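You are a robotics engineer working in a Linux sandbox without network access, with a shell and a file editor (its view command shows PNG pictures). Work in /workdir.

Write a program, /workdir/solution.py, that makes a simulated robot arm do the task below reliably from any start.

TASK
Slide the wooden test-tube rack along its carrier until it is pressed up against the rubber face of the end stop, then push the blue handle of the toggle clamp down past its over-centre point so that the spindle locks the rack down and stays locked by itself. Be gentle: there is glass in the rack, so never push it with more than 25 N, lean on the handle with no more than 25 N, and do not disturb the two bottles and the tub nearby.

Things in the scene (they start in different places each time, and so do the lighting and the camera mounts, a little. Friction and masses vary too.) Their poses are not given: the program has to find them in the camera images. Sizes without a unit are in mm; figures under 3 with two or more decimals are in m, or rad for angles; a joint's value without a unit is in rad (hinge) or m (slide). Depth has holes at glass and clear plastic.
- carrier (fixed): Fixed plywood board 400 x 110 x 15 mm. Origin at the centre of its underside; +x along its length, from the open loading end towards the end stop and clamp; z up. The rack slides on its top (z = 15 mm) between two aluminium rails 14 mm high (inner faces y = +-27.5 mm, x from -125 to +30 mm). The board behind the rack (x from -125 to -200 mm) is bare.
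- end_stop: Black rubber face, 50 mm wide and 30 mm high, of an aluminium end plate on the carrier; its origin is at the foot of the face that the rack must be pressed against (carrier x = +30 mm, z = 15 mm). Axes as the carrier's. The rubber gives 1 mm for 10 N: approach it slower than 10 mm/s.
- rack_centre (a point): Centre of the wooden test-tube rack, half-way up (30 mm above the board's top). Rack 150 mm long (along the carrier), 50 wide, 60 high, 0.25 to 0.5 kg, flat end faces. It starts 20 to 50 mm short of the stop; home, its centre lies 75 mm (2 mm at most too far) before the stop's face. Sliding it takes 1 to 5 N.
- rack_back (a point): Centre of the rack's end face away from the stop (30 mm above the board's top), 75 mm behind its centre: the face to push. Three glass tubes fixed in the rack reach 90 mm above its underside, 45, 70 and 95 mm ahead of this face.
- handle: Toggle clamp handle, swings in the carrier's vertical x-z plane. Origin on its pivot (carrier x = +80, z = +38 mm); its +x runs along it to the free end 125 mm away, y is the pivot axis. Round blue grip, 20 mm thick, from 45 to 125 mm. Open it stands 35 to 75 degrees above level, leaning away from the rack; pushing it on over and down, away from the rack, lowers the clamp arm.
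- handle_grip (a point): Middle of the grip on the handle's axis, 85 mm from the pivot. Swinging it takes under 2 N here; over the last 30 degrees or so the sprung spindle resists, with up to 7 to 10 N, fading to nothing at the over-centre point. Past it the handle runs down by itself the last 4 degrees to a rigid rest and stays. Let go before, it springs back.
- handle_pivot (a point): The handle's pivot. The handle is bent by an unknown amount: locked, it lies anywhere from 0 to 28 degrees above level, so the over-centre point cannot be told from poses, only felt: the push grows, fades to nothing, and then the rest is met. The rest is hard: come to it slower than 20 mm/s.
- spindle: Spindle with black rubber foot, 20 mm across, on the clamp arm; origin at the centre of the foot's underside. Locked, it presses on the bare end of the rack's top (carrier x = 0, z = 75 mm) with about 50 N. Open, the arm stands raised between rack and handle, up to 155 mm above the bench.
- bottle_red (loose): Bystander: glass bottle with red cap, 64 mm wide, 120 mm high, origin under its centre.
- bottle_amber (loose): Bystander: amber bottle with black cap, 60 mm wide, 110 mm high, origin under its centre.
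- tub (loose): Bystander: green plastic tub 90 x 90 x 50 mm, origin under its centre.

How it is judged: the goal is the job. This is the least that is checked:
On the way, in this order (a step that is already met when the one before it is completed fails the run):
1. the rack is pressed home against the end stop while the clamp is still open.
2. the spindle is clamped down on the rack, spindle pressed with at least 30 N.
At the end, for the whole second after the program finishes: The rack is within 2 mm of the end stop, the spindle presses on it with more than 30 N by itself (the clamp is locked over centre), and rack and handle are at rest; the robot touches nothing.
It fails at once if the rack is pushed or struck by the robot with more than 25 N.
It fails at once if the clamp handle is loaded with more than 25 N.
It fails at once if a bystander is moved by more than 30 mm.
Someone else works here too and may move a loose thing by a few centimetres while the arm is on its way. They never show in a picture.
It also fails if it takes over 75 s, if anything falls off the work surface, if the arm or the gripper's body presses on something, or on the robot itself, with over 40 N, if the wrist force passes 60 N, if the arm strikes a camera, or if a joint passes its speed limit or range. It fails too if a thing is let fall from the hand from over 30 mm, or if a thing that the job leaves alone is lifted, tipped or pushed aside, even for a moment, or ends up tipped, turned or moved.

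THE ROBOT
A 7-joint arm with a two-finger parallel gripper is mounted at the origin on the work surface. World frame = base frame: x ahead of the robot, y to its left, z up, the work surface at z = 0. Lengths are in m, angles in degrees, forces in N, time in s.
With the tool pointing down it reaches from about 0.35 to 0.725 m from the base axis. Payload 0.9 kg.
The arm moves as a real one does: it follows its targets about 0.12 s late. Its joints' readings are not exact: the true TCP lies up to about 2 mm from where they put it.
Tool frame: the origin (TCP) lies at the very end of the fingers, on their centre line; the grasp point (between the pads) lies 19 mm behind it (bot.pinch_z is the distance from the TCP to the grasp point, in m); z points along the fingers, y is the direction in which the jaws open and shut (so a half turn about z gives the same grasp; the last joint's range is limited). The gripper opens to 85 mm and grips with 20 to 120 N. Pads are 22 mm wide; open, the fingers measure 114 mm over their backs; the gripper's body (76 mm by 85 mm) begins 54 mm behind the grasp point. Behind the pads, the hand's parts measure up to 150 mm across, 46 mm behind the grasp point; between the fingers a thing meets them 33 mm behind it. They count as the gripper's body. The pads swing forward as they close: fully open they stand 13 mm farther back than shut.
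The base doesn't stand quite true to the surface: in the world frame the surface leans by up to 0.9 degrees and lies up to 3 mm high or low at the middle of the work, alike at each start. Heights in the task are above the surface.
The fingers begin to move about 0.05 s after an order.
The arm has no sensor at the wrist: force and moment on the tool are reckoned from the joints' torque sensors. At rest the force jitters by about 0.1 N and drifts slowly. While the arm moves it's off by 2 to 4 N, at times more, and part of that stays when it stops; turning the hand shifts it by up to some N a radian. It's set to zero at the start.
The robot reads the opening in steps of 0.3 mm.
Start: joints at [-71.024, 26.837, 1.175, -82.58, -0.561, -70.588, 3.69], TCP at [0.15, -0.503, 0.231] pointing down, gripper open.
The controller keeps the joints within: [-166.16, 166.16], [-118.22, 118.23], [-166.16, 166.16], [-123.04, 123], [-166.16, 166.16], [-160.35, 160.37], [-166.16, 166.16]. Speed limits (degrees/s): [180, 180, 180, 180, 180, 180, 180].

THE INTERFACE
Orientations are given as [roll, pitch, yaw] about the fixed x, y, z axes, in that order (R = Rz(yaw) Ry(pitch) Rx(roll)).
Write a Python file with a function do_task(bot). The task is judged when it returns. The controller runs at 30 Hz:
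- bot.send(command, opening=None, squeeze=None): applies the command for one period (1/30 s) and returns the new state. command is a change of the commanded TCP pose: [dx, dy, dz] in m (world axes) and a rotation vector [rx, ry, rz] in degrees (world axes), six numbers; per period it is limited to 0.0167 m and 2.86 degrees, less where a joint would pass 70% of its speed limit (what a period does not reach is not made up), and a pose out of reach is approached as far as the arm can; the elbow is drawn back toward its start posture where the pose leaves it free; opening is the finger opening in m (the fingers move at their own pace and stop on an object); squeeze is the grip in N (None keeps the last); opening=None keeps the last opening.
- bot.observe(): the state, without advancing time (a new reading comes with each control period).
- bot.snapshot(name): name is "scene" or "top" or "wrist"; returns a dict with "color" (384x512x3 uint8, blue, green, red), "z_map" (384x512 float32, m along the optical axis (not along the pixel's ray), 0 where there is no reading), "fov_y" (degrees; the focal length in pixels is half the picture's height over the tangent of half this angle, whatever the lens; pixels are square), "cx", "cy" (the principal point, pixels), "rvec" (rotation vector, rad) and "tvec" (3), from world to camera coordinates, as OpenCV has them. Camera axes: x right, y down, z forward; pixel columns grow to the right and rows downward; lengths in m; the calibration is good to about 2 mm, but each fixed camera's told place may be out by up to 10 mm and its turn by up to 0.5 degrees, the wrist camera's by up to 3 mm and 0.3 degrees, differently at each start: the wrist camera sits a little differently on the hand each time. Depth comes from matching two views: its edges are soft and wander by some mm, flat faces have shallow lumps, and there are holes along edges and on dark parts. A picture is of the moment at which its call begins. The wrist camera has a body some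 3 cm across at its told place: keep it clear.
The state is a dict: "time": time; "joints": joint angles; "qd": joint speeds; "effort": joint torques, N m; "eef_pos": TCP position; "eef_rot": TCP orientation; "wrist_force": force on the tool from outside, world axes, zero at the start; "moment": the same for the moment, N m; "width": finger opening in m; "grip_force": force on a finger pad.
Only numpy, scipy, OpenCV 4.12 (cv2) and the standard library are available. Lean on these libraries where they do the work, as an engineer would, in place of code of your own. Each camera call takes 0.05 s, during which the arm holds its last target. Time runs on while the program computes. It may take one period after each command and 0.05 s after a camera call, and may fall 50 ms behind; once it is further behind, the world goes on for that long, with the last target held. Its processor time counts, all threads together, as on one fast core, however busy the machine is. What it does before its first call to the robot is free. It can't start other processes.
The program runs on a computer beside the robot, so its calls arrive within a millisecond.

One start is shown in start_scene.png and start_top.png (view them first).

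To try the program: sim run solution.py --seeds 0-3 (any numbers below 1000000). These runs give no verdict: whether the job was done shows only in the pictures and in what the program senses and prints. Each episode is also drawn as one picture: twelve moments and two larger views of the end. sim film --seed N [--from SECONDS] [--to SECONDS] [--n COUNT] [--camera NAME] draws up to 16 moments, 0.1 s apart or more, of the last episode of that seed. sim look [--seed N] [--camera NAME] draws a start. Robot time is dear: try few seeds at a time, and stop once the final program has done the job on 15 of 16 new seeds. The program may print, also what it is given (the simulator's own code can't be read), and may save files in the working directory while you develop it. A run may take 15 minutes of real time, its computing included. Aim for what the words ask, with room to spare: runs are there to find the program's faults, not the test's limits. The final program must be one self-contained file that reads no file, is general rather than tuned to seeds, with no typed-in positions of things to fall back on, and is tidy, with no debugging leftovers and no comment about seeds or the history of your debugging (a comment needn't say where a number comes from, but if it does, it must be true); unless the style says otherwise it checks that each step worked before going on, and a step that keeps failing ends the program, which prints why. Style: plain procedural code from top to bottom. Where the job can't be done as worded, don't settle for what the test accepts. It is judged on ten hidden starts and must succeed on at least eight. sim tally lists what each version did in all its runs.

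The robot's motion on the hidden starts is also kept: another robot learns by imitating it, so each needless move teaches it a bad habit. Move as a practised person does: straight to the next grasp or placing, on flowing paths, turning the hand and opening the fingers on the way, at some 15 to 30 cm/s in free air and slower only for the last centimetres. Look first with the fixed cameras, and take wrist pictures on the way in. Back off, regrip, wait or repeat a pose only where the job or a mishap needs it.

```bash
cd /workdir; ls -la; sim --help; nproc
```

View /workdir/start_scene.png

View /workdir/start_top.png

```text
total 488
drwxr-xr-x  3 agent agent   4096 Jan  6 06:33 .
drwxr-xr-x 23 root  root    4096 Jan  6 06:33 ..
drwxr-xr-x  2 agent agent   4096 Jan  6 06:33 pics
-rw-r--r--  1 agent agent 255835 Jan  1  1970 start_scene.png
-rw-r--r--  1 agent agent 226615 Jan  1  1970 start_top.png
usage: sim [-h] {run,look,film,tally} ...

positional arguments:
  {run,look,film,tally}

options:
  -h, --help            show this help message and exit
4
```

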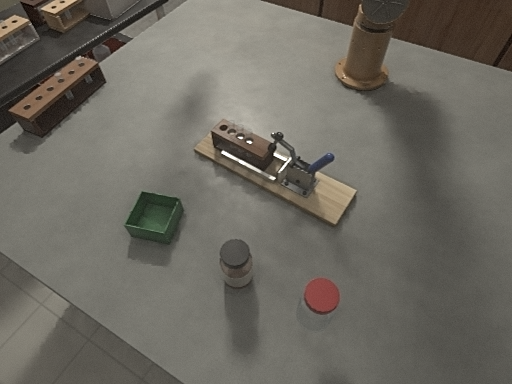

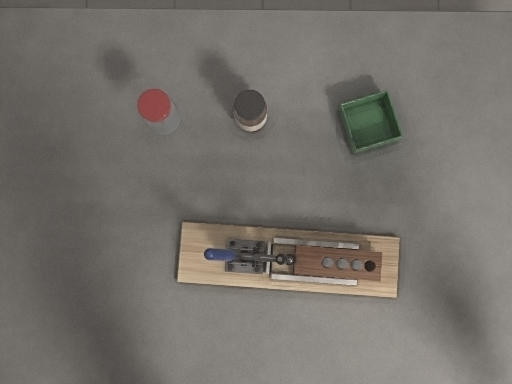

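```bash
cd /workdir; for c in run look film tally; do sim $c --help; done; for s in 0 1 2 3 4 5; do sim look --seed $s --camera top; sim look --seed $s --camera scene; done; sim look --seed 0 --camera wrist; ls pics; python3 -c "import cv2,scipy;print(cv2.__version__,scipy.__version__)"
```

```text
usage: sim run [-h] [--seeds SEEDS] [--film] program

positional arguments:
  program

options:
  -h, --help     show this help message and exit
  --seeds SEEDS
  --film
usage: sim look [-h] [--seed SEED] [--camera CAMERA]

options:
  -h, --help       show this help message and exit
  --seed SEED
  --camera CAMERA
usage: sim film [-h] [--seed SEED] [--from START] [--to STOP] [--n N]
                [--camera CAMERA]

options:
  -h, --help       show this help message and exit
  --seed SEED
  --from START
  --to STOP
  --n N
  --camera CAMERA
usage: sim tally [-h] [program]

positional arguments:
  program

options:
  -h, --help  show this help message and exit
picture: /workdir/pics/look_1.png
picture: /workdir/pics/look_2.png
picture: /workdir/pics/look_3.png
picture: /workdir/pics/look_4.png
picture: /workdir/pics/look_5.png
picture: /workdir/pics/look_6.png
picture: /workdir/pics/look_7.png
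picture: /workdir/pics/look_8.png
picture: /workdir/pics/look_9.png
picture: /workdir/pics/look_10.png
picture: /workdir/pics/look_11.png
picture: /workdir/pics/look_12.png
picture: /workdir/pics/look_13.png
look_1.png
look_10.png
look_11.png
look_12.png
look_13.png
look_2.png
look_3.png
look_4.png
look_5.png
look_6.png
look_7.png
look_8.png
look_9.png
4.12.0 1.16.1
```

```bash
cd /workdir; python3 -c "
import cv2,numpy as np
I=[cv2.imread(f'pics/look_{i}.png') for i in range(1,14)]
print([i.shape for i in I])
cv2.imwrite('m.png',np.vstack([np.hstack(I[k:k+4]) for k in (0,4,8)]))
"
```

View /workdir/m.png

View /workdir/pics/look_13.png

```text
[(384, 512, 3), (384, 512, 3), (384, 512, 3), (384, 512, 3), (384, 512, 3), (384, 512, 3), (384, 512, 3), (384, 512, 3), (384, 512, 3), (384, 512, 3), (384, 512, 3), (384, 512, 3), (384, 512, 3)]
```

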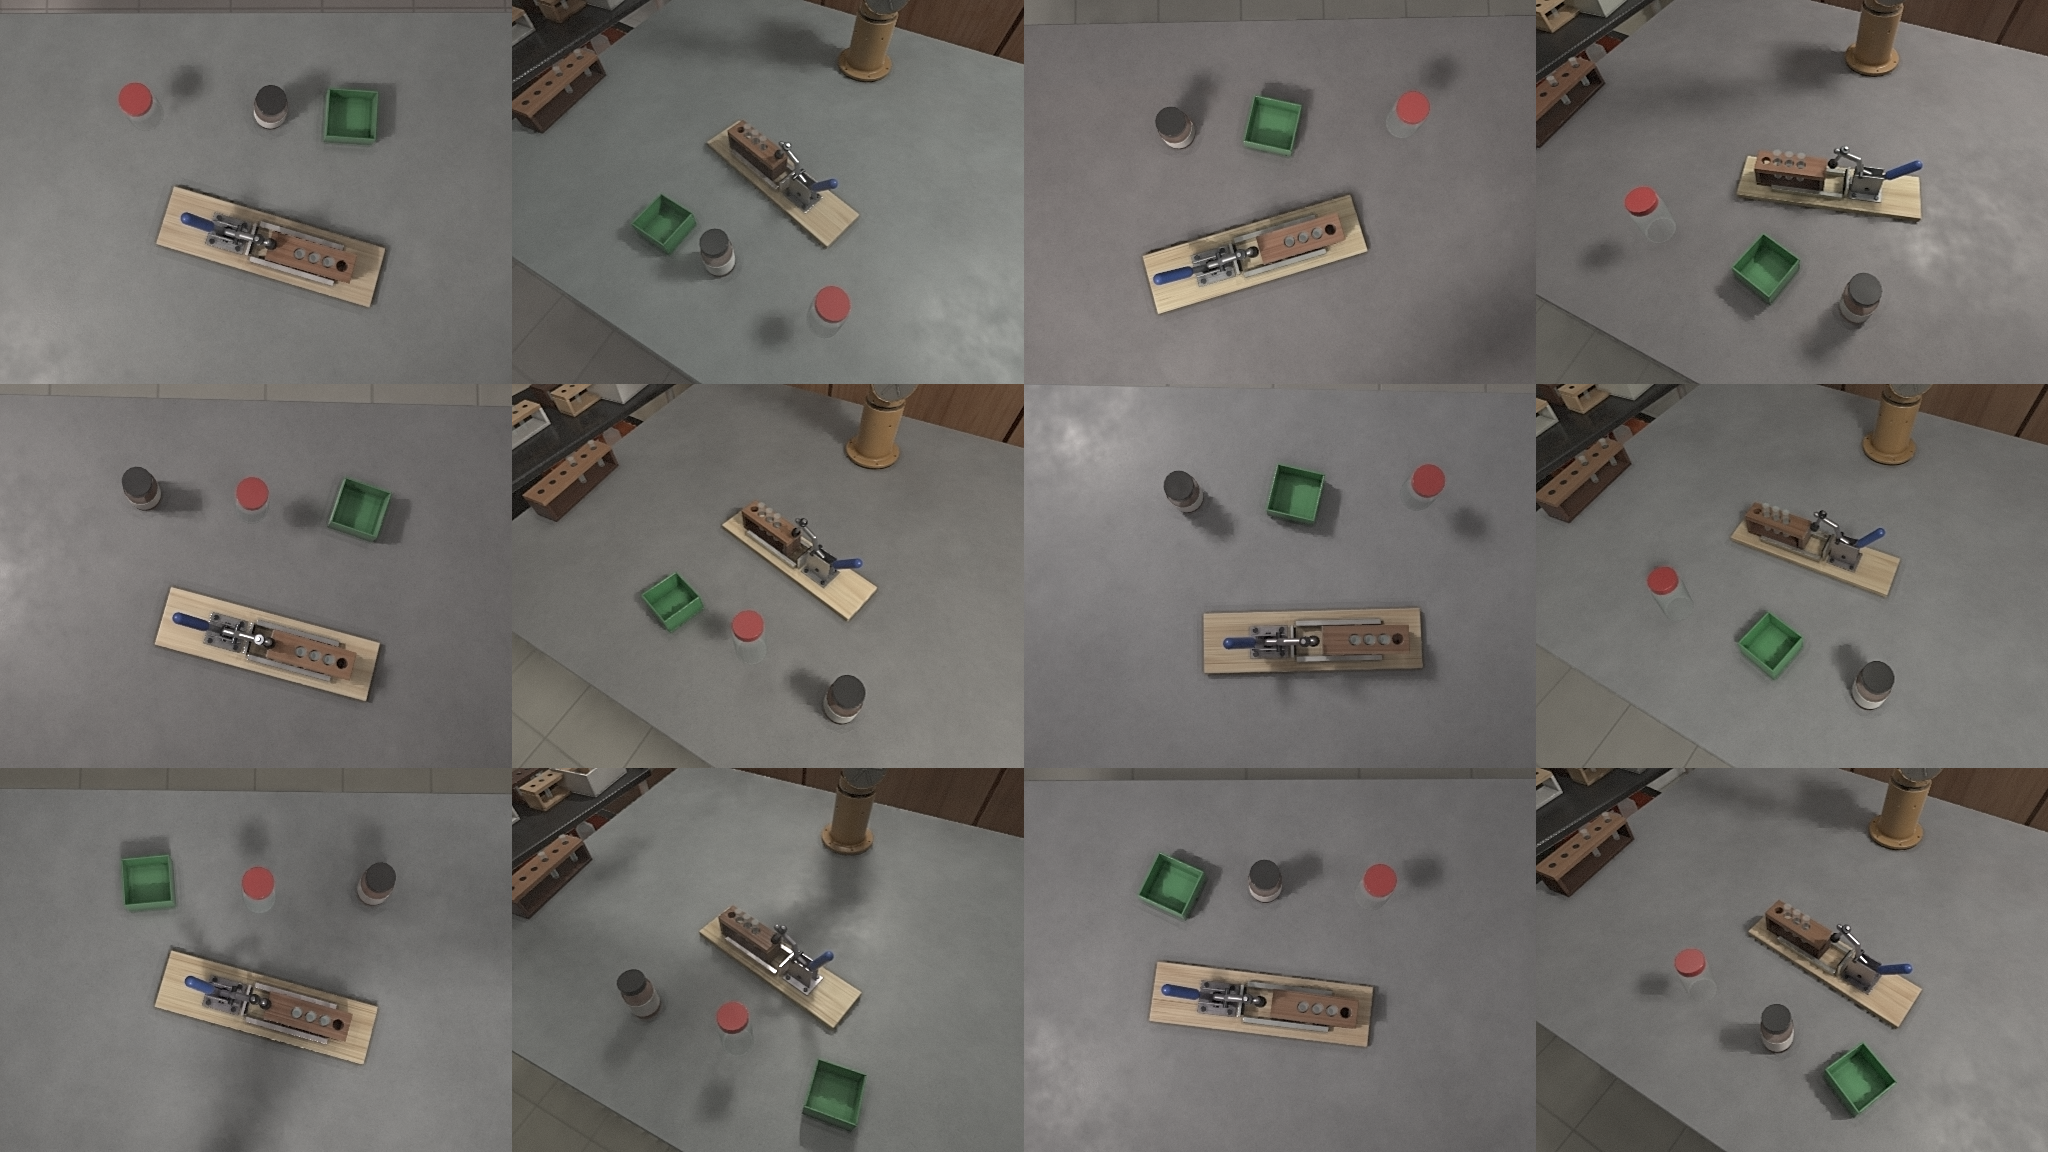

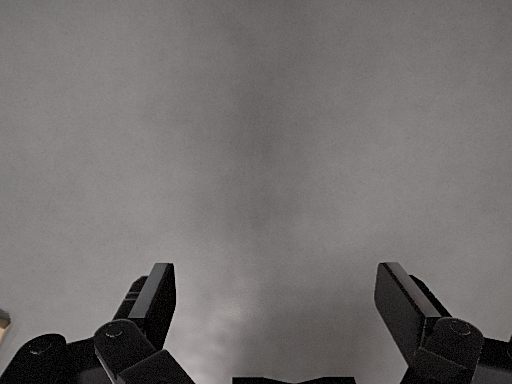

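```bash
cd /workdir; mkdir -p d; cat > grab.py <<'E'
import pickle,os,numpy as np
def do_task(bot):
    s=bot.observe()
    D={n:bot.snapshot(n) for n in("top","scene","wrist")}
    D['s']=s
    print(s,bot.pinch_z,[a for a in dir(bot) if a[0]!='_'])
    for n in("top","scene","wrist"): print(n,{k:v for k,v in D[n].items() if k not in('color','z_map')})
    pickle.dump(D,open('d/g%d.pk'%int(abs(D['top']['tvec'][0])*1e6),'wb'))
E
sim run grab.py --seeds 0-5; ls -lt d pics | head -30
```

```text
seed 0: ran (1.45 s)
  peaks (forces smoothed over 0.04 s; joint_speed as a share of its limit): {'wrist_N': 0.06, 'joint_speed': 0.0}
  printed:
    {'time': 0.0, 'joints': array([-71.02446033,  26.87383771,   1.17967877, -82.6267817 ,
            -0.55490121, -70.59055456,   3.69150199]), 'qd': array([-0.13388751, -0.05093977, -0.10183217, -0.02536548,  0.05359132,
            0.21136735,  0.00187206]), 'effort': array([-1.52513452e-01, -2.76705381e+01, -9.65129880e-01,  8.21335848e+00,
           -4.98066435e-01, -6.70964230e-03,  3.62386309e-02]), 'eef_pos': array([ 0.14949769, -0.5028911 ,  0.23068387]), 'eef_rot': array([-1.79995348e+02,  8.58717012e-02, -7.34496311e+01]), 'wrist_force': array([0., 0., 0.]), 'moment': array([-0.00242208, -0.00156669, -0.00364319]), 'grip_force': 0.0, 'width': 0.08533} 0.0187 ['MotionError', 'observe', 'pinch_z', 'send', 'snapshot']
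    top {'fov_y': 32.04881609544334, 'cx': 263.3490762377779, 'cy': 186.37533756605282, 'rvec': array([ 2.1467675 , -2.16841858,  0.13977324]), 'tvec': array([-0.00763706,  0.61546874,  1.15459151])}
    scene {'fov_y': 58.21827656280954, 'cx': 257.08548796060063, 'cy': 194.3351418568223, 'rvec': array([ 1.40528803,  2.3812392 , -0.6909085 ]), 'tvec': array([ 0.2843874 , -0.39095552,  1.06001682])}
    wrist {'fov_y': 57.887087428919614, 'cx': 250.69550054619, 'cy': 191.3398550539284, 'rvec': array([-0.43872706,  3.02409554,  0.49337582]), 'tvec': array([0.01012522, 0.4561227 , 0.5464126 ])}
seed 1: ran (1.45 s)
  peaks (forces smoothed over 0.04 s; joint_speed as a share of its limit): {'wrist_N': 0.06, 'joint_speed': 0.0}
  printed:
    {'time': 0.0, 'joints': array([-71.02339615,  26.87481297,   1.17819468, -82.62784097,
            -0.55460059, -70.58773975,   3.68939857]), 'qd': array([-0.11639006, -0.00650253,  0.12645598,  0.07814854,  0.06861124,
            0.12054195,  0.03615274]), 'effort': array([-1.47229291e-01, -2.76312189e+01, -9.46227719e-01,  8.26016356e+00,
           -4.63041414e-01,  8.39167505e-03,  3.56229983e-02]), 'eef_pos': array([ 0.1494984 , -0.50289603,  0.23066982]), 'eef_rot': array([-1.79995658e+02,  8.50838789e-02, -7.34478788e+01]), 'wrist_force': array([0., 0., 0.]), 'moment': array([ 0.00359513, -0.0082255 ,  0.0024336 ]), 'grip_force': 0.0, 'width': 0.08533} 0.0187 ['MotionError', 'observe', 'pinch_z', 'send', 'snapshot']
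    top {'fov_y': 32.04881609544334, 'cx': 263.3490762377779, 'cy': 186.37533756605282, 'rvec': array([ 2.12746741, -2.17090614,  0.14204454]), 'tvec': array([0.01797746, 0.60620117, 1.16929061])}
    scene {'fov_y': 58.21827656280954, 'cx': 257.08548796060063, 'cy': 194.3351418568223, 'rvec': array([ 1.48639691,  2.30763906, -0.6830909 ]), 'tvec': array([ 0.23631777, -0.41756584,  1.03610439])}
    wrist {'fov_y': 57.887087428919614, 'cx': 250.69550054619, 'cy': 191.3398550539284, 'rvec': array([-0.43872706,  3.02409554,  0.49337582]), 'tvec': array([0.0101254 , 0.45612252, 0.54641337])}
seed 2: ran (1.45 s)
  peaks (forces smoothed over 0.04 s; joint_speed as a share of its limit): {'wrist_N': 0.06, 'joint_speed': 0.0}
  printed:
    {'time': 0.0, 'joints': array([-71.02196377,  26.8748494 ,   1.17887911, -82.62688094,
            -0.55575839, -70.58688599,   3.69010778]), 'qd': array([ 0.06035806,  0.04123863,  0.068972  , -0.11259821,  0.05384014,
            0.05948812, -0.0008347 ]), 'effort': array([-1.53222785e-01, -2.76673094e+01, -1.00499333e+00,  8.21292960e+00,
           -4.87294528e-01, -4.04110596e-03, -6.29127184e-03]), 'eef_pos': array([ 0.14951529, -0.50290442,  0.23067522]), 'eef_rot': array([-1.79996328e+02,  8.32534157e-02, -7.34461687e+01]), 'wrist_force': array([0., 0., 0.]), 'moment': array([ 0.00090542,  0.00472365, -0.00257267]), 'grip_force': 0.0, 'width': 0.08533} 0.0187 ['MotionError', 'observe', 'pinch_z', 'send', 'snapshot']
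    top {'fov_y': 32.04881609544334, 'cx': 263.3490762377779, 'cy': 186.37533756605282, 'rvec': array([ 2.18119229, -2.14771655,  0.1716756 ]), 'tvec': array([-0.02172155,  0.61883677,  1.17892904])}
    scene {'fov_y': 58.21827656280954, 'cx': 257.08548796060063, 'cy': 194.3351418568223, 'rvec': array([ 1.39896402,  2.38253145, -0.733849  ]), 'tvec': array([ 0.30764225, -0.39617243,  1.0577922 ])}
    wrist {'fov_y': 57.887087428919614, 'cx': 250.69550054619, 'cy': 191.3398550539284, 'rvec': array([-0.43872706,  3.02409554,  0.49337582]), 'tvec': array([0.01012544, 0.45612125, 0.54641407])}
seed 3: ran (1.45 s)
  peaks (forces smoothed over 0.04 s; joint_speed as a share of its limit): {'wrist_N': 0.06, 'joint_speed': 0.0}
  printed:
    {'time': 0.0, 'joints': array([-71.0229959 ,  26.87465792,   1.17781622, -82.62700187,
            -0.55316832, -70.58830048,   3.69044335]), 'qd': array([-0.00210053,  0.06485409, -0.02634872, -0.08473861, -0.00413066,
           -0.0430884 , -0.01643872]), 'effort': array([-1.13303575e-01, -2.76505188e+01, -9.84465226e-01,  8.17702125e+00,
           -4.88316755e-01,  1.87807290e-02,  4.38290780e-02]), 'eef_pos': array([ 0.14950636, -0.50289572,  0.23067522]), 'eef_rot': array([-1.79994461e+02,  8.47301767e-02, -7.34493448e+01]), 'wrist_force': array([0., 0., 0.]), 'moment': array([-0.00239272, -0.00332631, -0.00508651]), 'grip_force': 0.0, 'width': 0.08533} 0.0187 ['MotionError', 'observe', 'pinch_z', 'send', 'snapshot']
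    top {'fov_y': 32.04881609544334, 'cx': 263.3490762377779, 'cy': 186.37533756605282, 'rvec': array([ 2.19197335, -2.14151995,  0.10301941]), 'tvec': array([-0.00398619,  0.59342555,  1.19702983])}
    scene {'fov_y': 58.21827656280954, 'cx': 257.08548796060063, 'cy': 194.3351418568223, 'rvec': array([ 1.43215651,  2.36335645, -0.71294739]), 'tvec': array([ 0.29232962, -0.40693075,  1.05699055])}
    wrist {'fov_y': 57.887087428919614, 'cx': 250.69550054619, 'cy': 191.3398550539284, 'rvec': array([-0.43872706,  3.02409554,  0.49337582]), 'tvec': array([0.01012527, 0.45612227, 0.54641298])}
seed 4: ran (1.45 s)
  peaks (forces smoothed over 0.04 s; joint_speed as a share of its limit): {'wrist_N': 0.06, 'joint_speed': 0.0}
  printed:
    {'time': 0.0, 'joints': array([-71.02314536,  26.87485777,   1.17857861, -82.62614858,
            -0.5543786 , -70.58837302,   3.68813402]), 'qd': array([-0.04882764, -0.05451984, -0.0576682 ,  0.00285447,  0.04176093,
            0.00574753, -0.01674896]), 'effort': array([-1.39112416e-01, -2.76991306e+01, -9.98833728e-01,  8.22014028e+00,
           -5.06203535e-01,  4.77217858e-02, -1.58163367e-02]), 'eef_pos': array([ 0.1495078 , -0.50290286,  0.23067852]), 'eef_rot': array([-1.79995213e+02,  8.40920172e-02, -7.34461100e+01]), 'wrist_force': array([0., 0., 0.]), 'moment': array([ 0.00944777, -0.00678578,  0.01014582]), 'grip_force': 0.0, 'width': 0.08533} 0.0187 ['MotionError', 'observe', 'pinch_z', 'send', 'snapshot']
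    top {'fov_y': 32.04881609544334, 'cx': 263.3490762377779, 'cy': 186.37533756605282, 'rvec': array([ 2.15204287, -2.13395219,  0.13273858]), 'tvec': array([0.00218845, 0.6112849 , 1.16930375])}
    scene {'fov_y': 58.21827656280954, 'cx': 257.08548796060063, 'cy': 194.3351418568223, 'rvec': array([ 1.44685449,  2.31346584, -0.73824582]), 'tvec': array([ 0.24069859, -0.3815709 ,  1.08272484])}
    wrist {'fov_y': 57.887087428919614, 'cx': 250.69550054619, 'cy': 191.3398550539284, 'rvec': array([-0.43872706,  3.02409554,  0.49337582]), 'tvec': array([0.01012546, 0.45612286, 0.5464135 ])}
seed 5: ran (1.45 s)
  peaks (forces smoothed over 0.04 s; joint_speed as a share of its limit): {'wrist_N': 0.06, 'joint_speed': 0.0}
  printed:
    {'time': 0.0, 'joints': array([-71.02291573,  26.87372938,   1.1783019 , -82.62862473,
            -0.55417645, -70.58971017,   3.68781171]), 'qd': array([-0.07292125, -0.10745065,  0.03365087, -0.02723077,  0.04861204,
           -0.12119702, -0.08612373]), 'effort': array([-1.22712488e-01, -2.77086806e+01, -9.62797083e-01,  8.15892287e+00,
           -5.13298773e-01, -1.38059589e-02,  5.22841911e-02]), 'eef_pos': array([ 0.1495001 , -0.50287911,  0.23067494]), 'eef_rot': array([-1.79995335e+02,  8.67774141e-02, -7.34458493e+01]), 'wrist_force': array([0., 0., 0.]), 'moment': array([-0.00079844,  0.00213718,  0.00342593]), 'grip_force': 0.0, 'width': 0.08533} 0.0187 ['MotionError', 'observe', 'pinch_z', 'send', 'snapshot']
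    top {'fov_y': 32.04881609544334, 'cx': 263.3490762377779, 'cy': 186.37533756605282, 'rvec': array([ 2.14746892, -2.18616252,  0.15371923]), 'tvec': array([-1.13769978e-04,  6.01749562e-01,  1.16645580e+00])}
    scene {'fov_y': 58.21827656280954, 'cx': 257.08548796060063, 'cy': 194.3351418568223, 'rvec': array([ 1.38235484,  2.39519852, -0.6974498 ]), 'tvec': array([ 0.31308763, -0.39353639,  1.04662789])}
    wrist {'fov_y': 57.887087428919614, 'cx': 250.69550054619, 'cy': 191.3398550539284, 'rvec': array([-0.43872706,  3.02409554,  0.49337582]), 'tvec': array([0.01012532, 0.45612133, 0.54641355])}
6 run
d:
total 24216
-rw-r--r-- 1 agent agent 4130360 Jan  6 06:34 g2188.pk
-rw-r--r-- 1 agent agent 4130360 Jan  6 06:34 g113.pk
-rw-r--r-- 1 agent agent 4130360 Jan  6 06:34 g7637.pk
-rw-r--r-- 1 agent agent 4130360 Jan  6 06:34 g21721.pk
-rw-r--r-- 1 agent agent 4130360 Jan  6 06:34 g17977.pk
-rw-r--r-- 1 agent agent 4130360 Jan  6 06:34 g3986.pk

pics:
total 3112
-rw-r--r-- 1 agent agent 250485 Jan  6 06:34 look_13.png
-rw-r--r-- 1 agent agent 255375 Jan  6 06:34 look_12.png
-rw-r--r-- 1 agent agent 233729 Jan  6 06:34 look_11.png
-rw-r--r-- 1 agent agent 256478 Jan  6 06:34 look_10.png
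-rw-r--r-- 1 agent agent 229817 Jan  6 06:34 look_9.png
-rw-r--r-- 1 agent agent 247861 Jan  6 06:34 look_8.png
-rw-r--r-- 1 agent agent 222243 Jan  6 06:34 look_7.png
-rw-r--r-- 1 agent agent 253218 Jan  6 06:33 look_6.png
-rw-r--r-- 1 agent agent 234597 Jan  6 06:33 look_5.png
-rw-r--r-- 1 agent agent 248700 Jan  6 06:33 look_4.png
-rw-r--r-- 1 agent agent 238767 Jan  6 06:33 look_3.png
-rw-r--r-- 1 agent agent 246687 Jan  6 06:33 look_2.png
-rw-r--r-- 1 agent agent 234099 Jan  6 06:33 look_1.png
```

```bash
cd /workdir; cat > a.py <<'E'
import pickle,glob,cv2,numpy as np
from scipy.spatial.transform import Rotation as Rot
np.set_printoptions(precision=4,suppress=True)
def cloud(s):
    z=s['z_map'];h,w=z.shape;f=h/2/np.tan(np.radians(s['fov_y'])/2)
    v,u=np.mgrid[:h,:w];P=np.dstack([(u-s['cx'])/f*z,(v-s['cy'])/f*z,z])
    R=cv2.Rodrigues(s['rvec'])[0];return (P-s['tvec'])@R
rows=[]
for fn in sorted(glob.glob('d/g*.pk'))[:4]:
    D=pickle.load(open(fn,'rb'))
    r=[]
    for n in('top','scene'):
        s=D[n];P=cloud(s);R=cv2.Rodrigues(s['rvec'])[0];print(n,-R.T@s['tvec'])
        im=cv2.applyColorMap(np.clip((P[...,2]+.02)/.17*255,0,255).astype('u1'),cv2.COLORMAP_TURBO);im[s['z_map']==0]=0
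        r+=[s['color'],im]
    rows.append(np.hstack(r))
    s=D['wrist'];R=cv2.Rodrigues(s['rvec'])[0];T=Rot.from_euler('xyz',D['s']['eef_rot'],degrees=True).as_matrix()
    print('wrist in tool',T.T@(-R.T@s['tvec']-D['s']['eef_pos']),'\n',T.T@R.T)
cv2.imwrite('m.png',np.vstack(rows))
E
python3 a.py
```

View /workdir/m.png

```text
top [0.4546 0.0133 1.2312]
scene [0.9361 0.1711 0.6654]
wrist in tool [ 0.0813 -0.0097 -0.1426] 
 [[-0.0008 -0.9486 -0.3164]
 [ 1.     -0.0008 -0.0001]
 [-0.0001 -0.3164  0.9486]]
top [0.4425 0.0027 1.2407]
scene [0.9326 0.1605 0.6389]
wrist in tool [ 0.0813 -0.0097 -0.1426] 
 [[-0.0007 -0.9486 -0.3164]
 [ 1.     -0.0007 -0.0001]
 [-0.0001 -0.3164  0.9486]]
top [0.4574 0.0178 1.2505]
scene [0.9459 0.1901 0.663 ]
wrist in tool [ 0.0813 -0.0096 -0.1425] 
 [[-0.0008 -0.9486 -0.3165]
 [ 1.     -0.0008 -0.0002]
 [-0.0001 -0.3165  0.9486]]
top [ 0.4444 -0.0109  1.2423]
scene [0.9436 0.1995 0.6676]
wrist in tool [ 0.0813 -0.0097 -0.1425] 
 [[-0.0008 -0.9486 -0.3164]
 [ 1.     -0.0008 -0.0001]
 [-0.0001 -0.3164  0.9486]]
```

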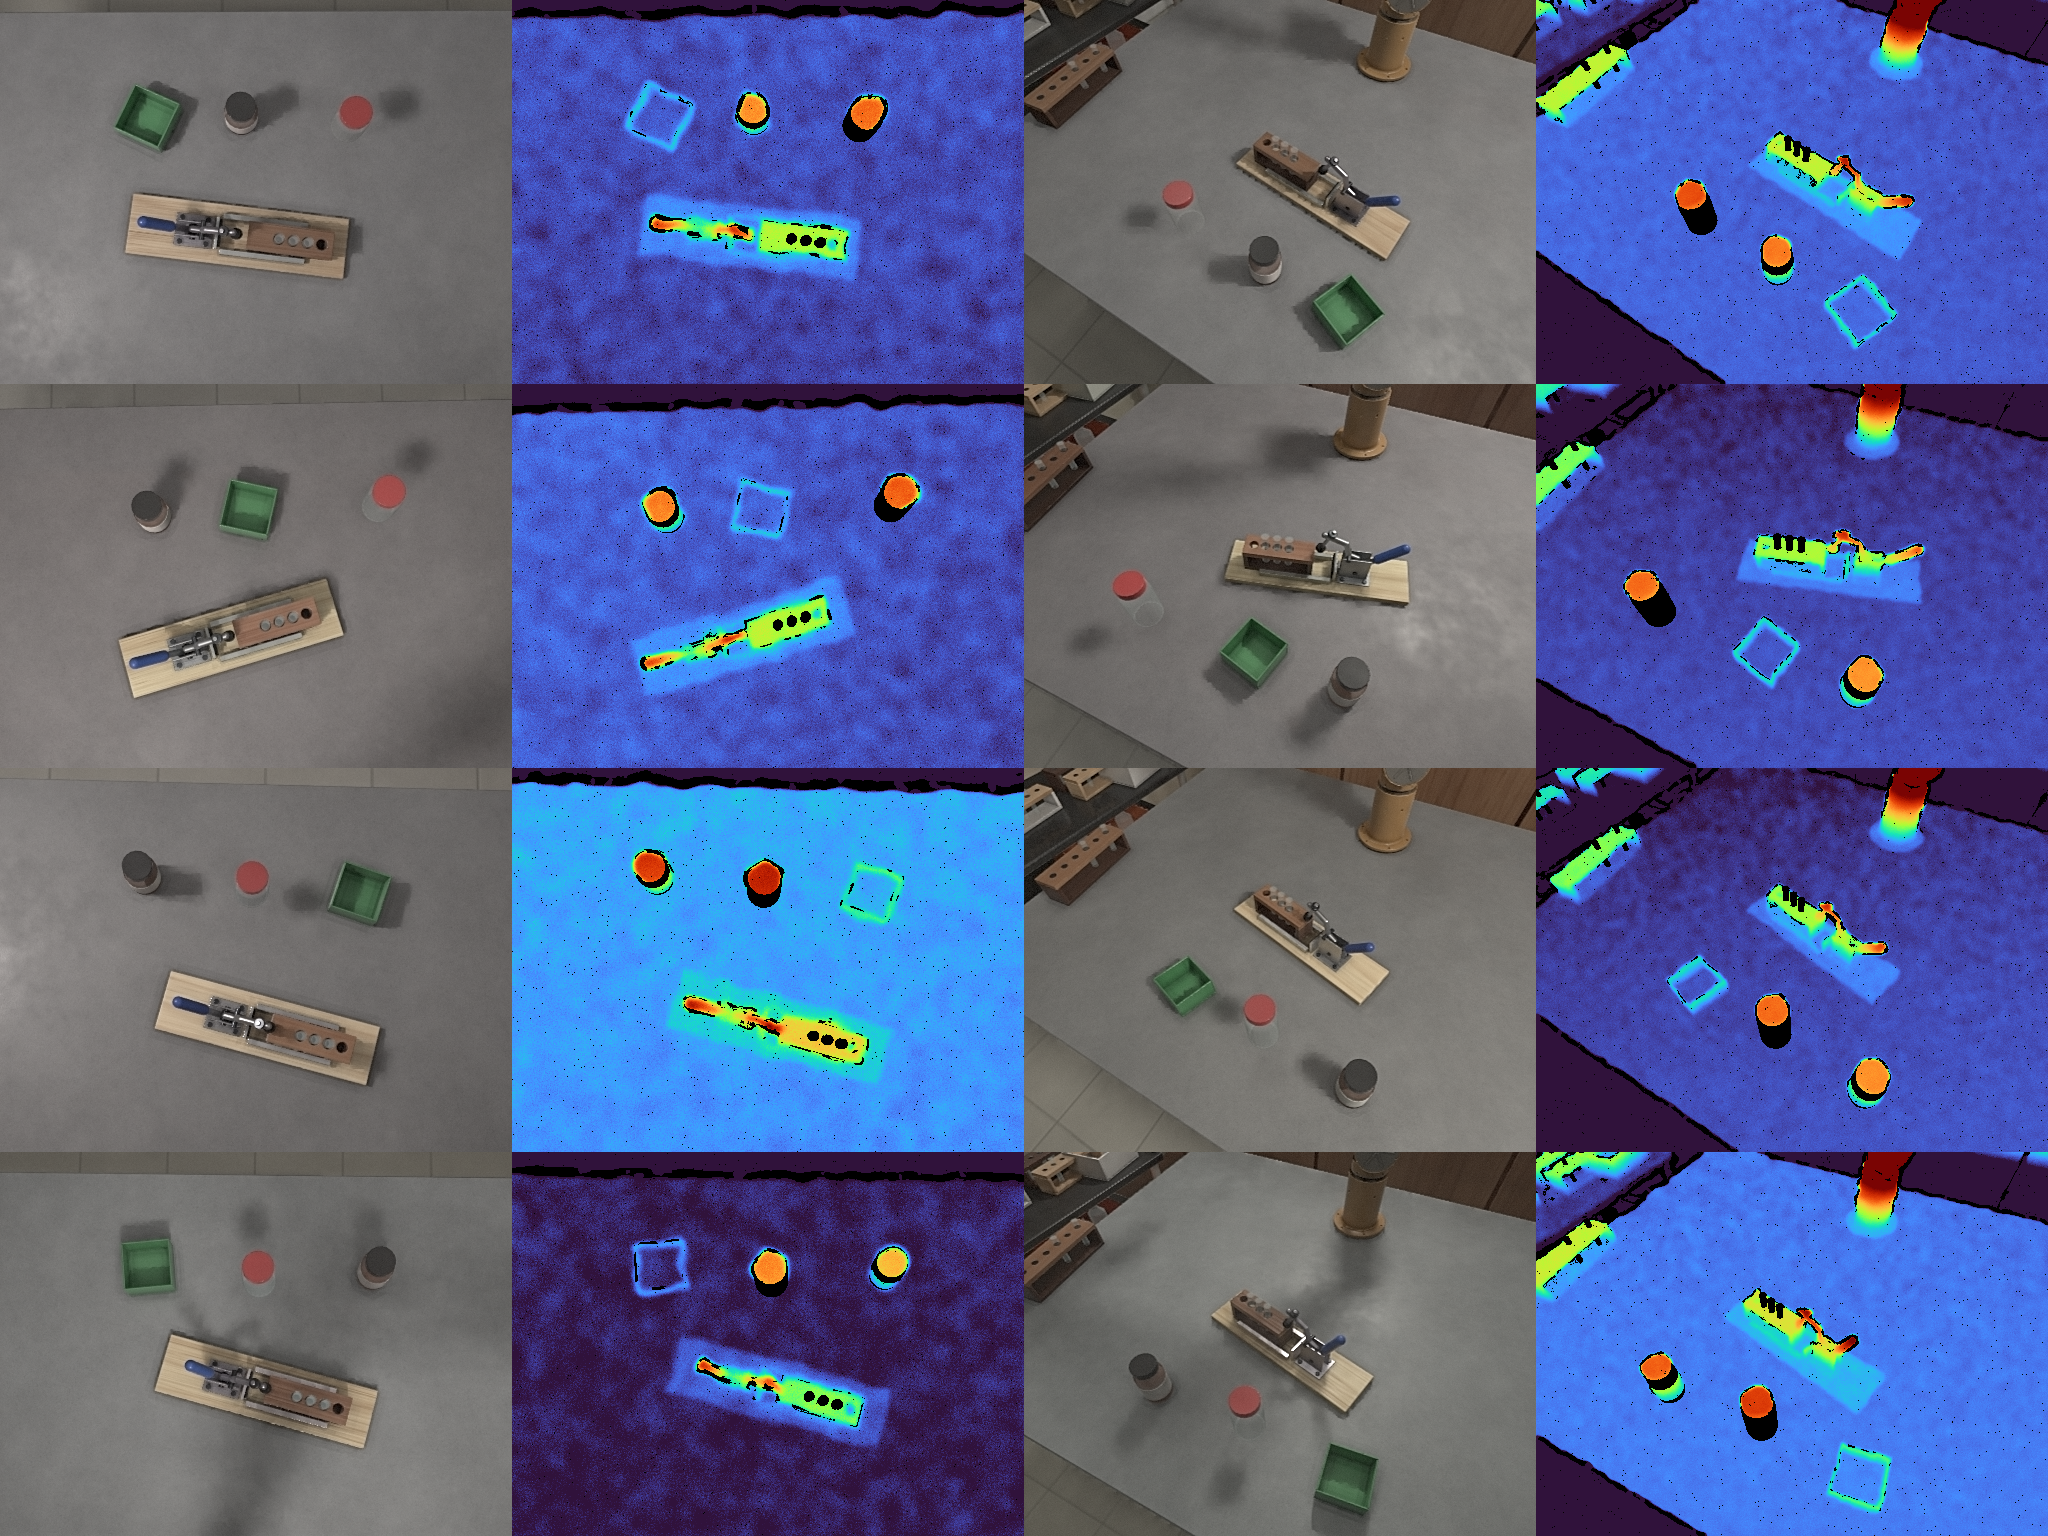

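```bash
cd /workdir; cat > look.py <<'E'
import pickle,cv2,numpy as np
from scipy.spatial.transform import Rotation as Rot
def rays(s):
    z=s['z_map'];h,w=z.shape;f=h/2/np.tan(np.radians(s['fov_y'])/2)
    v,u=np.mgrid[:h,:w];R=cv2.Rodrigues(s['rvec'])[0]
    return -R.T@s['tvec'],np.dstack([(u-s['cx'])/f,(v-s['cy'])/f,np.ones_like(z)])@R
def coarse(s):
    o,d=rays(s);c=cv2.GaussianBlur(s['color'],(3,3),0).astype(float)+1
    c/=np.median(c.reshape(-1,3),0)
    m=((c[...,2]-c[...,0])/c.sum(2)>.05).astype('u1');m=cv2.morphologyEx(m,cv2.MORPH_CLOSE,np.ones((5,5)))
    n,l,st,_=cv2.connectedComponentsWithStats(m);m=l==1+st[1:,4].argmax()
    p=o+d[m]*((.015-o[2])/d[m][:,2:])
    (x,y),(a,b),t=cv2.minAreaRect(p[:,:2].astype('f4'));t=np.radians(t+(90 if a<b else 0))
    u=np.array([np.cos(t),np.sin(t),0]);u*=np.sign(u[1]);print(x,y,a,b,u)
    return np.array([x,y,0]),u
def do_task(bot):
    top=bot.snapshot('top');c,u=coarse(top);s=bot.observe()
    pos=s['eef_pos'].copy();rot=Rot.from_euler('xyz',s['eef_rot'],degrees=True)
    Z=np.array([0,0,1.]);t=np.radians(15);tz=u*np.sin(t)-Z*np.cos(t);ty=np.cross(u,Z);ty=np.cross(tz,-u);ty/=np.linalg.norm(ty)
    R=Rot.from_matrix(np.c_[np.cross(ty,tz),ty,tz]);D=[];L=[]
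    P=lambda x,z:c+u*x+Z*z
    def go(ctrl,T,snaps):
        nonlocal pos,rot
        ctrl=[pos.copy()]+ctrl;r0=rot;dr=(R*r0.inv()).as_rotvec();N=int(T*30)
        for i in range(1,N+1):
            k=i/N;k=k*k*(3-2*k);q=np.array(ctrl)
            while len(q)>1:q=q[:-1]*(1-k)+q[1:]*k
            kr=min(1,i/N/.75);r=Rot.from_rotvec(dr*kr*kr*(3-2*kr))*r0
            s=bot.send(np.r_[q[0]-pos,(r*rot.inv()).as_rotvec(degrees=True)],opening=0);pos=q[0];rot=r;L.append((pos,s))
            if i in[int(f*N) for f in snaps]:D.append((bot.snapshot('wrist'),s))
    def hold(n):
        for i in range(n):L.append((pos,bot.send(np.zeros(6))))
        D.append((bot.snapshot('wrist'),L[-1][1]))
    go([P(-.28,.22),P(-.23,.15),P(-.205,.05)],2.6,[.55,.65,.75,.85]);hold(15)
    go([P(-.23,.22),P(-.05,.26),P(.07,.19)],2.2,[.4,.55,.7,.85]);hold(15)
    pickle.dump((c,u,top,D,L),open('d/l%d.pk'%int(abs(top['tvec'][0])*1e6),'wb'))
E
sim run look.py --seeds 0,1 --film || sim run look.py --seeds 0-1; cat > b.py <<'E'
import pickle,glob,cv2,numpy as np
from look import rays
np.set_printoptions(precision=4,suppress=True,linewidth=200)
for j,fn in enumerate(sorted(glob.glob('d/l*.pk'))):
    c,u,top,D,L=pickle.load(open(fn,'rb'));ims=[]
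    for s,st in D:
        o,d=rays(s);P=o+d*s['z_map'][...,None]
        im=cv2.applyColorMap(np.clip((P[...,2]+.02)/.17*255,0,255).astype('u1'),cv2.COLORMAP_TURBO);im[s['z_map']==0]=0
        ims+=[s['color'],im];print(st['time'],(st['eef_pos']-c)@u,st['eef_pos'][2])
    cv2.imwrite(f'm{j}.png',np.vstack([np.hstack(ims[k:k+4]) for k in range(0,20,4)]))
for p,s in L[::4]:print(round(s['time'],2),s['eef_pos']-p,s['wrist_force'].round(1),s['width'],s['joints'].round())
E
python3 b.py
```

View /workdir/m1.png

```text
seed 0: ran (7.65 s)
  peaks (forces smoothed over 0.04 s; joint_speed as a share of its limit): {'wrist_N': 1.21, 'joint_speed': 0.28}
  printed:
    0.511539101600647 -0.026321977376937866 0.40421366691589355 0.11575429141521454 [0.29179544 0.95648075 0.        ]
seed 1: ran (7.65 s)
  peaks (forces smoothed over 0.04 s; joint_speed as a share of its limit): {'wrist_N': 1.24, 'joint_speed': 0.28}
  printed:
    0.48918503522872925 0.06724727153778076 0.11520218104124069 0.4029979407787323 [-0.26071728  0.9654152   0.        ]
seed 0 drawn, picture: /workdir/pics/film_8_0.png
seed 1 drawn, picture: /workdir/pics/film_8_1.png
2 run
1.45 -0.2769635964545643 0.17727544598794534
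1.7667 -0.24662723313808338 0.1446811122220149
2.0833 -0.22710141334249145 0.11100126833681173
2.4 -0.21275861887376404 0.07981024009747746
3.35 -0.20517366543607723 0.05051048621092402
4.2667 -0.18666188185749483 0.16099011564358648
4.65 -0.12545668935587975 0.20989246901036976
5.0333 -0.042393462085766866 0.22313564721522688
5.4167 0.02898790799994709 0.20907483526192266
6.3 0.06963365355218036 0.1900669694123706
1.45 -0.2910416523217362 0.1786624311526095
1.7667 -0.25262586760428013 0.14741481474935283
2.0833 -0.22776215137384476 0.1111561420747435
2.4 -0.21411305362182137 0.0798765535101058
3.35 -0.20370509395154918 0.0504752304489333
4.2667 -0.18702914642190935 0.16083780317987056
4.65 -0.12554036335283578 0.20884483550519808
5.0333 -0.04297357586721709 0.2235478508945208
5.4167 0.028868001153748914 0.21320693106739444
6.3 0.06936498111218976 0.19024503727862066
0.08 [-0.0004 -0.0003  0.    ] [-0.1 -0.2  0.1] 0.08533 [-71.  27.   1. -83.  -1. -71.   4.]
0.22 [-0.0084 -0.0068  0.0009] [-2.1 -0.9 -0.4] 0.07084 [-71.  27.   1. -83.  -1. -71.   4.]
0.35 [-0.0169 -0.014   0.0018] [-2.5 -1.   0.3] 0.05152 [-69.  26.   1. -83.  -0. -71.   6.]
0.48 [-0.023  -0.0191  0.0025] [-1.3 -0.8 -1.1] 0.030912000000000002 [-67.  26.   1. -84.  -0. -71.  11.]
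0.62 [-0.0276 -0.0229  0.0037] [-1.5 -1.3 -0.1] 0.00966 [-63.  25.   1. -85.   1. -71.  16.]
0.75 [-0.0296 -0.0251  0.0051] [-1.3 -0.9  0.4] 0.0 [-59.  25.   1. -86.   1. -71.  23.]
0.88 [-0.0286 -0.0255  0.008 ] [-1.4 -1.7  0.3] 0.0 [-55.  25.   2. -87.   2. -71.  30.]
1.02 [-0.0267 -0.0242  0.0112] [-0.1 -1.4  0.6] 0.0 [-51.  26.   2. -87.   4. -71.  37.]
1.15 [-0.0234 -0.0223  0.0129] [ 0.6 -1.7  0.6] 0.0 [-47.  27.   3. -87.   5. -71.  44.]
1.28 [-0.0194 -0.0201  0.0144] [-0.1 -1.4  1.7] 0.0 [-44.  28.   3. -87.   7. -70.  50.]
1.42 [-0.0153 -0.0175  0.0158] [ 0.6 -1.   1. ] 0.0 [-42.  29.   3. -87.   8. -68.  55.]
1.6 [-0.0097 -0.0124  0.0147] [ 1.3 -0.9  1.4] 0.0 [-40.  30.   4. -88.  10. -66.  60.]
1.73 [-0.0081 -0.0128  0.0176] [ 2.4 -1.7  1.5] 0.0 [-39.  32.   4. -89.  11. -64.  62.]
1.92 [-0.0046 -0.0082  0.0143] [ 2.5 -1.9  2.3] 0.0 [-37.  33.   4. -90.  13. -62.  65.]
2.05 [-0.0032 -0.0076  0.015 ] [ 3.  -2.2  2. ] 0.0 [-37.  34.   4. -91.  14. -59.  66.]
2.23 [-0.002  -0.0045  0.0112] [ 1.  -1.5  2.5] 0.0 [-36.  36.   4. -92.  14. -57.  66.]
2.37 [-0.001  -0.0043  0.0117] [ 2.1 -2.6  1.2] 0.0 [-36.  37.   5. -93.  14. -55.  66.]
2.55 [-0.0008 -0.0021  0.0074] [ 2.8 -2.1  2.5] 0.0 [-35.  38.   5. -94.  15. -53.  66.]
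2.68 [-0.0003 -0.002   0.0066] [ 2.5 -2.   2.1] 0.0 [-35.  39.   5. -95.  15. -52.  66.]
2.82 [-0.0003 -0.0009  0.0031] [ 2.5 -2.   2.4] 0.0 [-35.  39.   5. -95.  15. -51.  66.]
2.95 [-0.     -0.0002  0.0008] [ 2.9 -1.8  2.6] 0.0 [-35.  39.   5. -95.  15. -50.  66.]
3.08 [0.0004 0.0001 0.0006] [ 3.4 -1.8  2. ] 0.0 [-35.  39.   5. -95.  15. -50.  66.]
3.22 [0.0007 0.0007 0.0006] [ 3.3 -2.3  2.1] 0.0 [-35.  39.   5. -95.  15. -50.  66.]
3.35 [0.0008 0.0011 0.0005] [ 2.9 -2.4  2.3] 0.0 [-35.  39.   5. -95.  15. -50.  66.]
3.53 [ 0.0007  0.0013 -0.005 ] [ 2.5 -1.   1.9] 0.0 [-35.  39.   5. -95.  15. -50.  66.]
3.67 [-0.0019  0.0029 -0.0143] [ 2.5 -1.1 -1.2] 0.0 [-35.  39.   5. -95.  14. -51.  67.]
3.8 [-0.0009  0.0011 -0.0182] [ 2.4 -1.9 -0.7] 0.0 [-35.  37.   5. -94.  14. -53.  67.]
3.93 [-0.0013 -0.0025 -0.0207] [ 1.4 -0.6 -1.3] 0.0 [-35.  35.   5. -93.  14. -56.  68.]
4.07 [-0.003  -0.008  -0.0216] [ 2.1 -1.6 -0.4] 0.0 [-35.  33.   5. -92.  14. -59.  69.]
4.2 [-0.0048 -0.0139 -0.0204] [ 2.4 -2.  -0.1] 0.0 [-34.  31.   5. -91.  13. -62.  71.]
4.38 [-0.0047 -0.0154 -0.0119] [ 1.4 -3.  -0.6] 0.0 [-32.  28.   6. -90.  13. -65.  74.]
4.52 [-0.0076 -0.0233 -0.0134] [ 1.5 -3.5  0.1] 0.0 [-30.  27.   6. -90.  13. -67.  77.]
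4.65 [-0.0081 -0.0266 -0.0087] [ 2.1 -3.4 -0. ] 0.0 [-27.  25.   6. -89.  13. -68.  81.]
4.83 [-0.0081 -0.0258 -0.0031] [ 2.1 -3.9  0.4] 0.0 [-24.  24.   7. -89.  13. -68.  85.]
4.97 [-0.0085 -0.0278  0.0011] [ 1.4 -3.4  1.2] 0.0 [-20.  23.   7. -89.  13. -67.  89.]
5.15 [-0.0044 -0.0183  0.0062] [ 0.9 -3.1  1.1] 0.0 [-16.  23.   8. -89.  13. -66.  93.]
5.28 [-0.0049 -0.0224  0.0107] [ 2.3 -3.3  1. ] 0.0 [-14.  24.   8. -89.  13. -65.  96.]
5.42 [-0.0037 -0.0179  0.0115] [ 1.5 -3.1  1.3] 0.0 [-11.  24.   9. -89.  12. -63.  98.]
5.6 [-0.0022 -0.0114  0.0083] [ 1.4 -2.4  2.1] 0.0 [ -9.  25.   9. -90.  12. -61. 100.]
5.73 [-0.0014 -0.0069  0.005 ] [ 3.1 -3.1  2.9] 0.0 [ -7.  26.   9. -90.  12. -60. 102.]
5.87 [-0.0002 -0.0009  0.0014] [ 2.9 -1.9  1.8] 0.0 [ -7.  27.   9. -90.  12. -60. 102.]
6.0 [0.     0.0008 0.0007] [ 3.  -2.6  1.6] 0.0 [ -6.  27.   9. -90.  12. -60. 102.]
6.13 [-0.0001 -0.      0.0006] [ 2.5 -1.9  0.7] 0.0 [ -6.  27.   8. -90.  12. -60. 102.]
6.27 [-0.0003 -0.0006  0.0003] [ 3.3 -1.7  0.7] 0.0 [ -6.  27.   8. -90.  12. -60. 102.]
```

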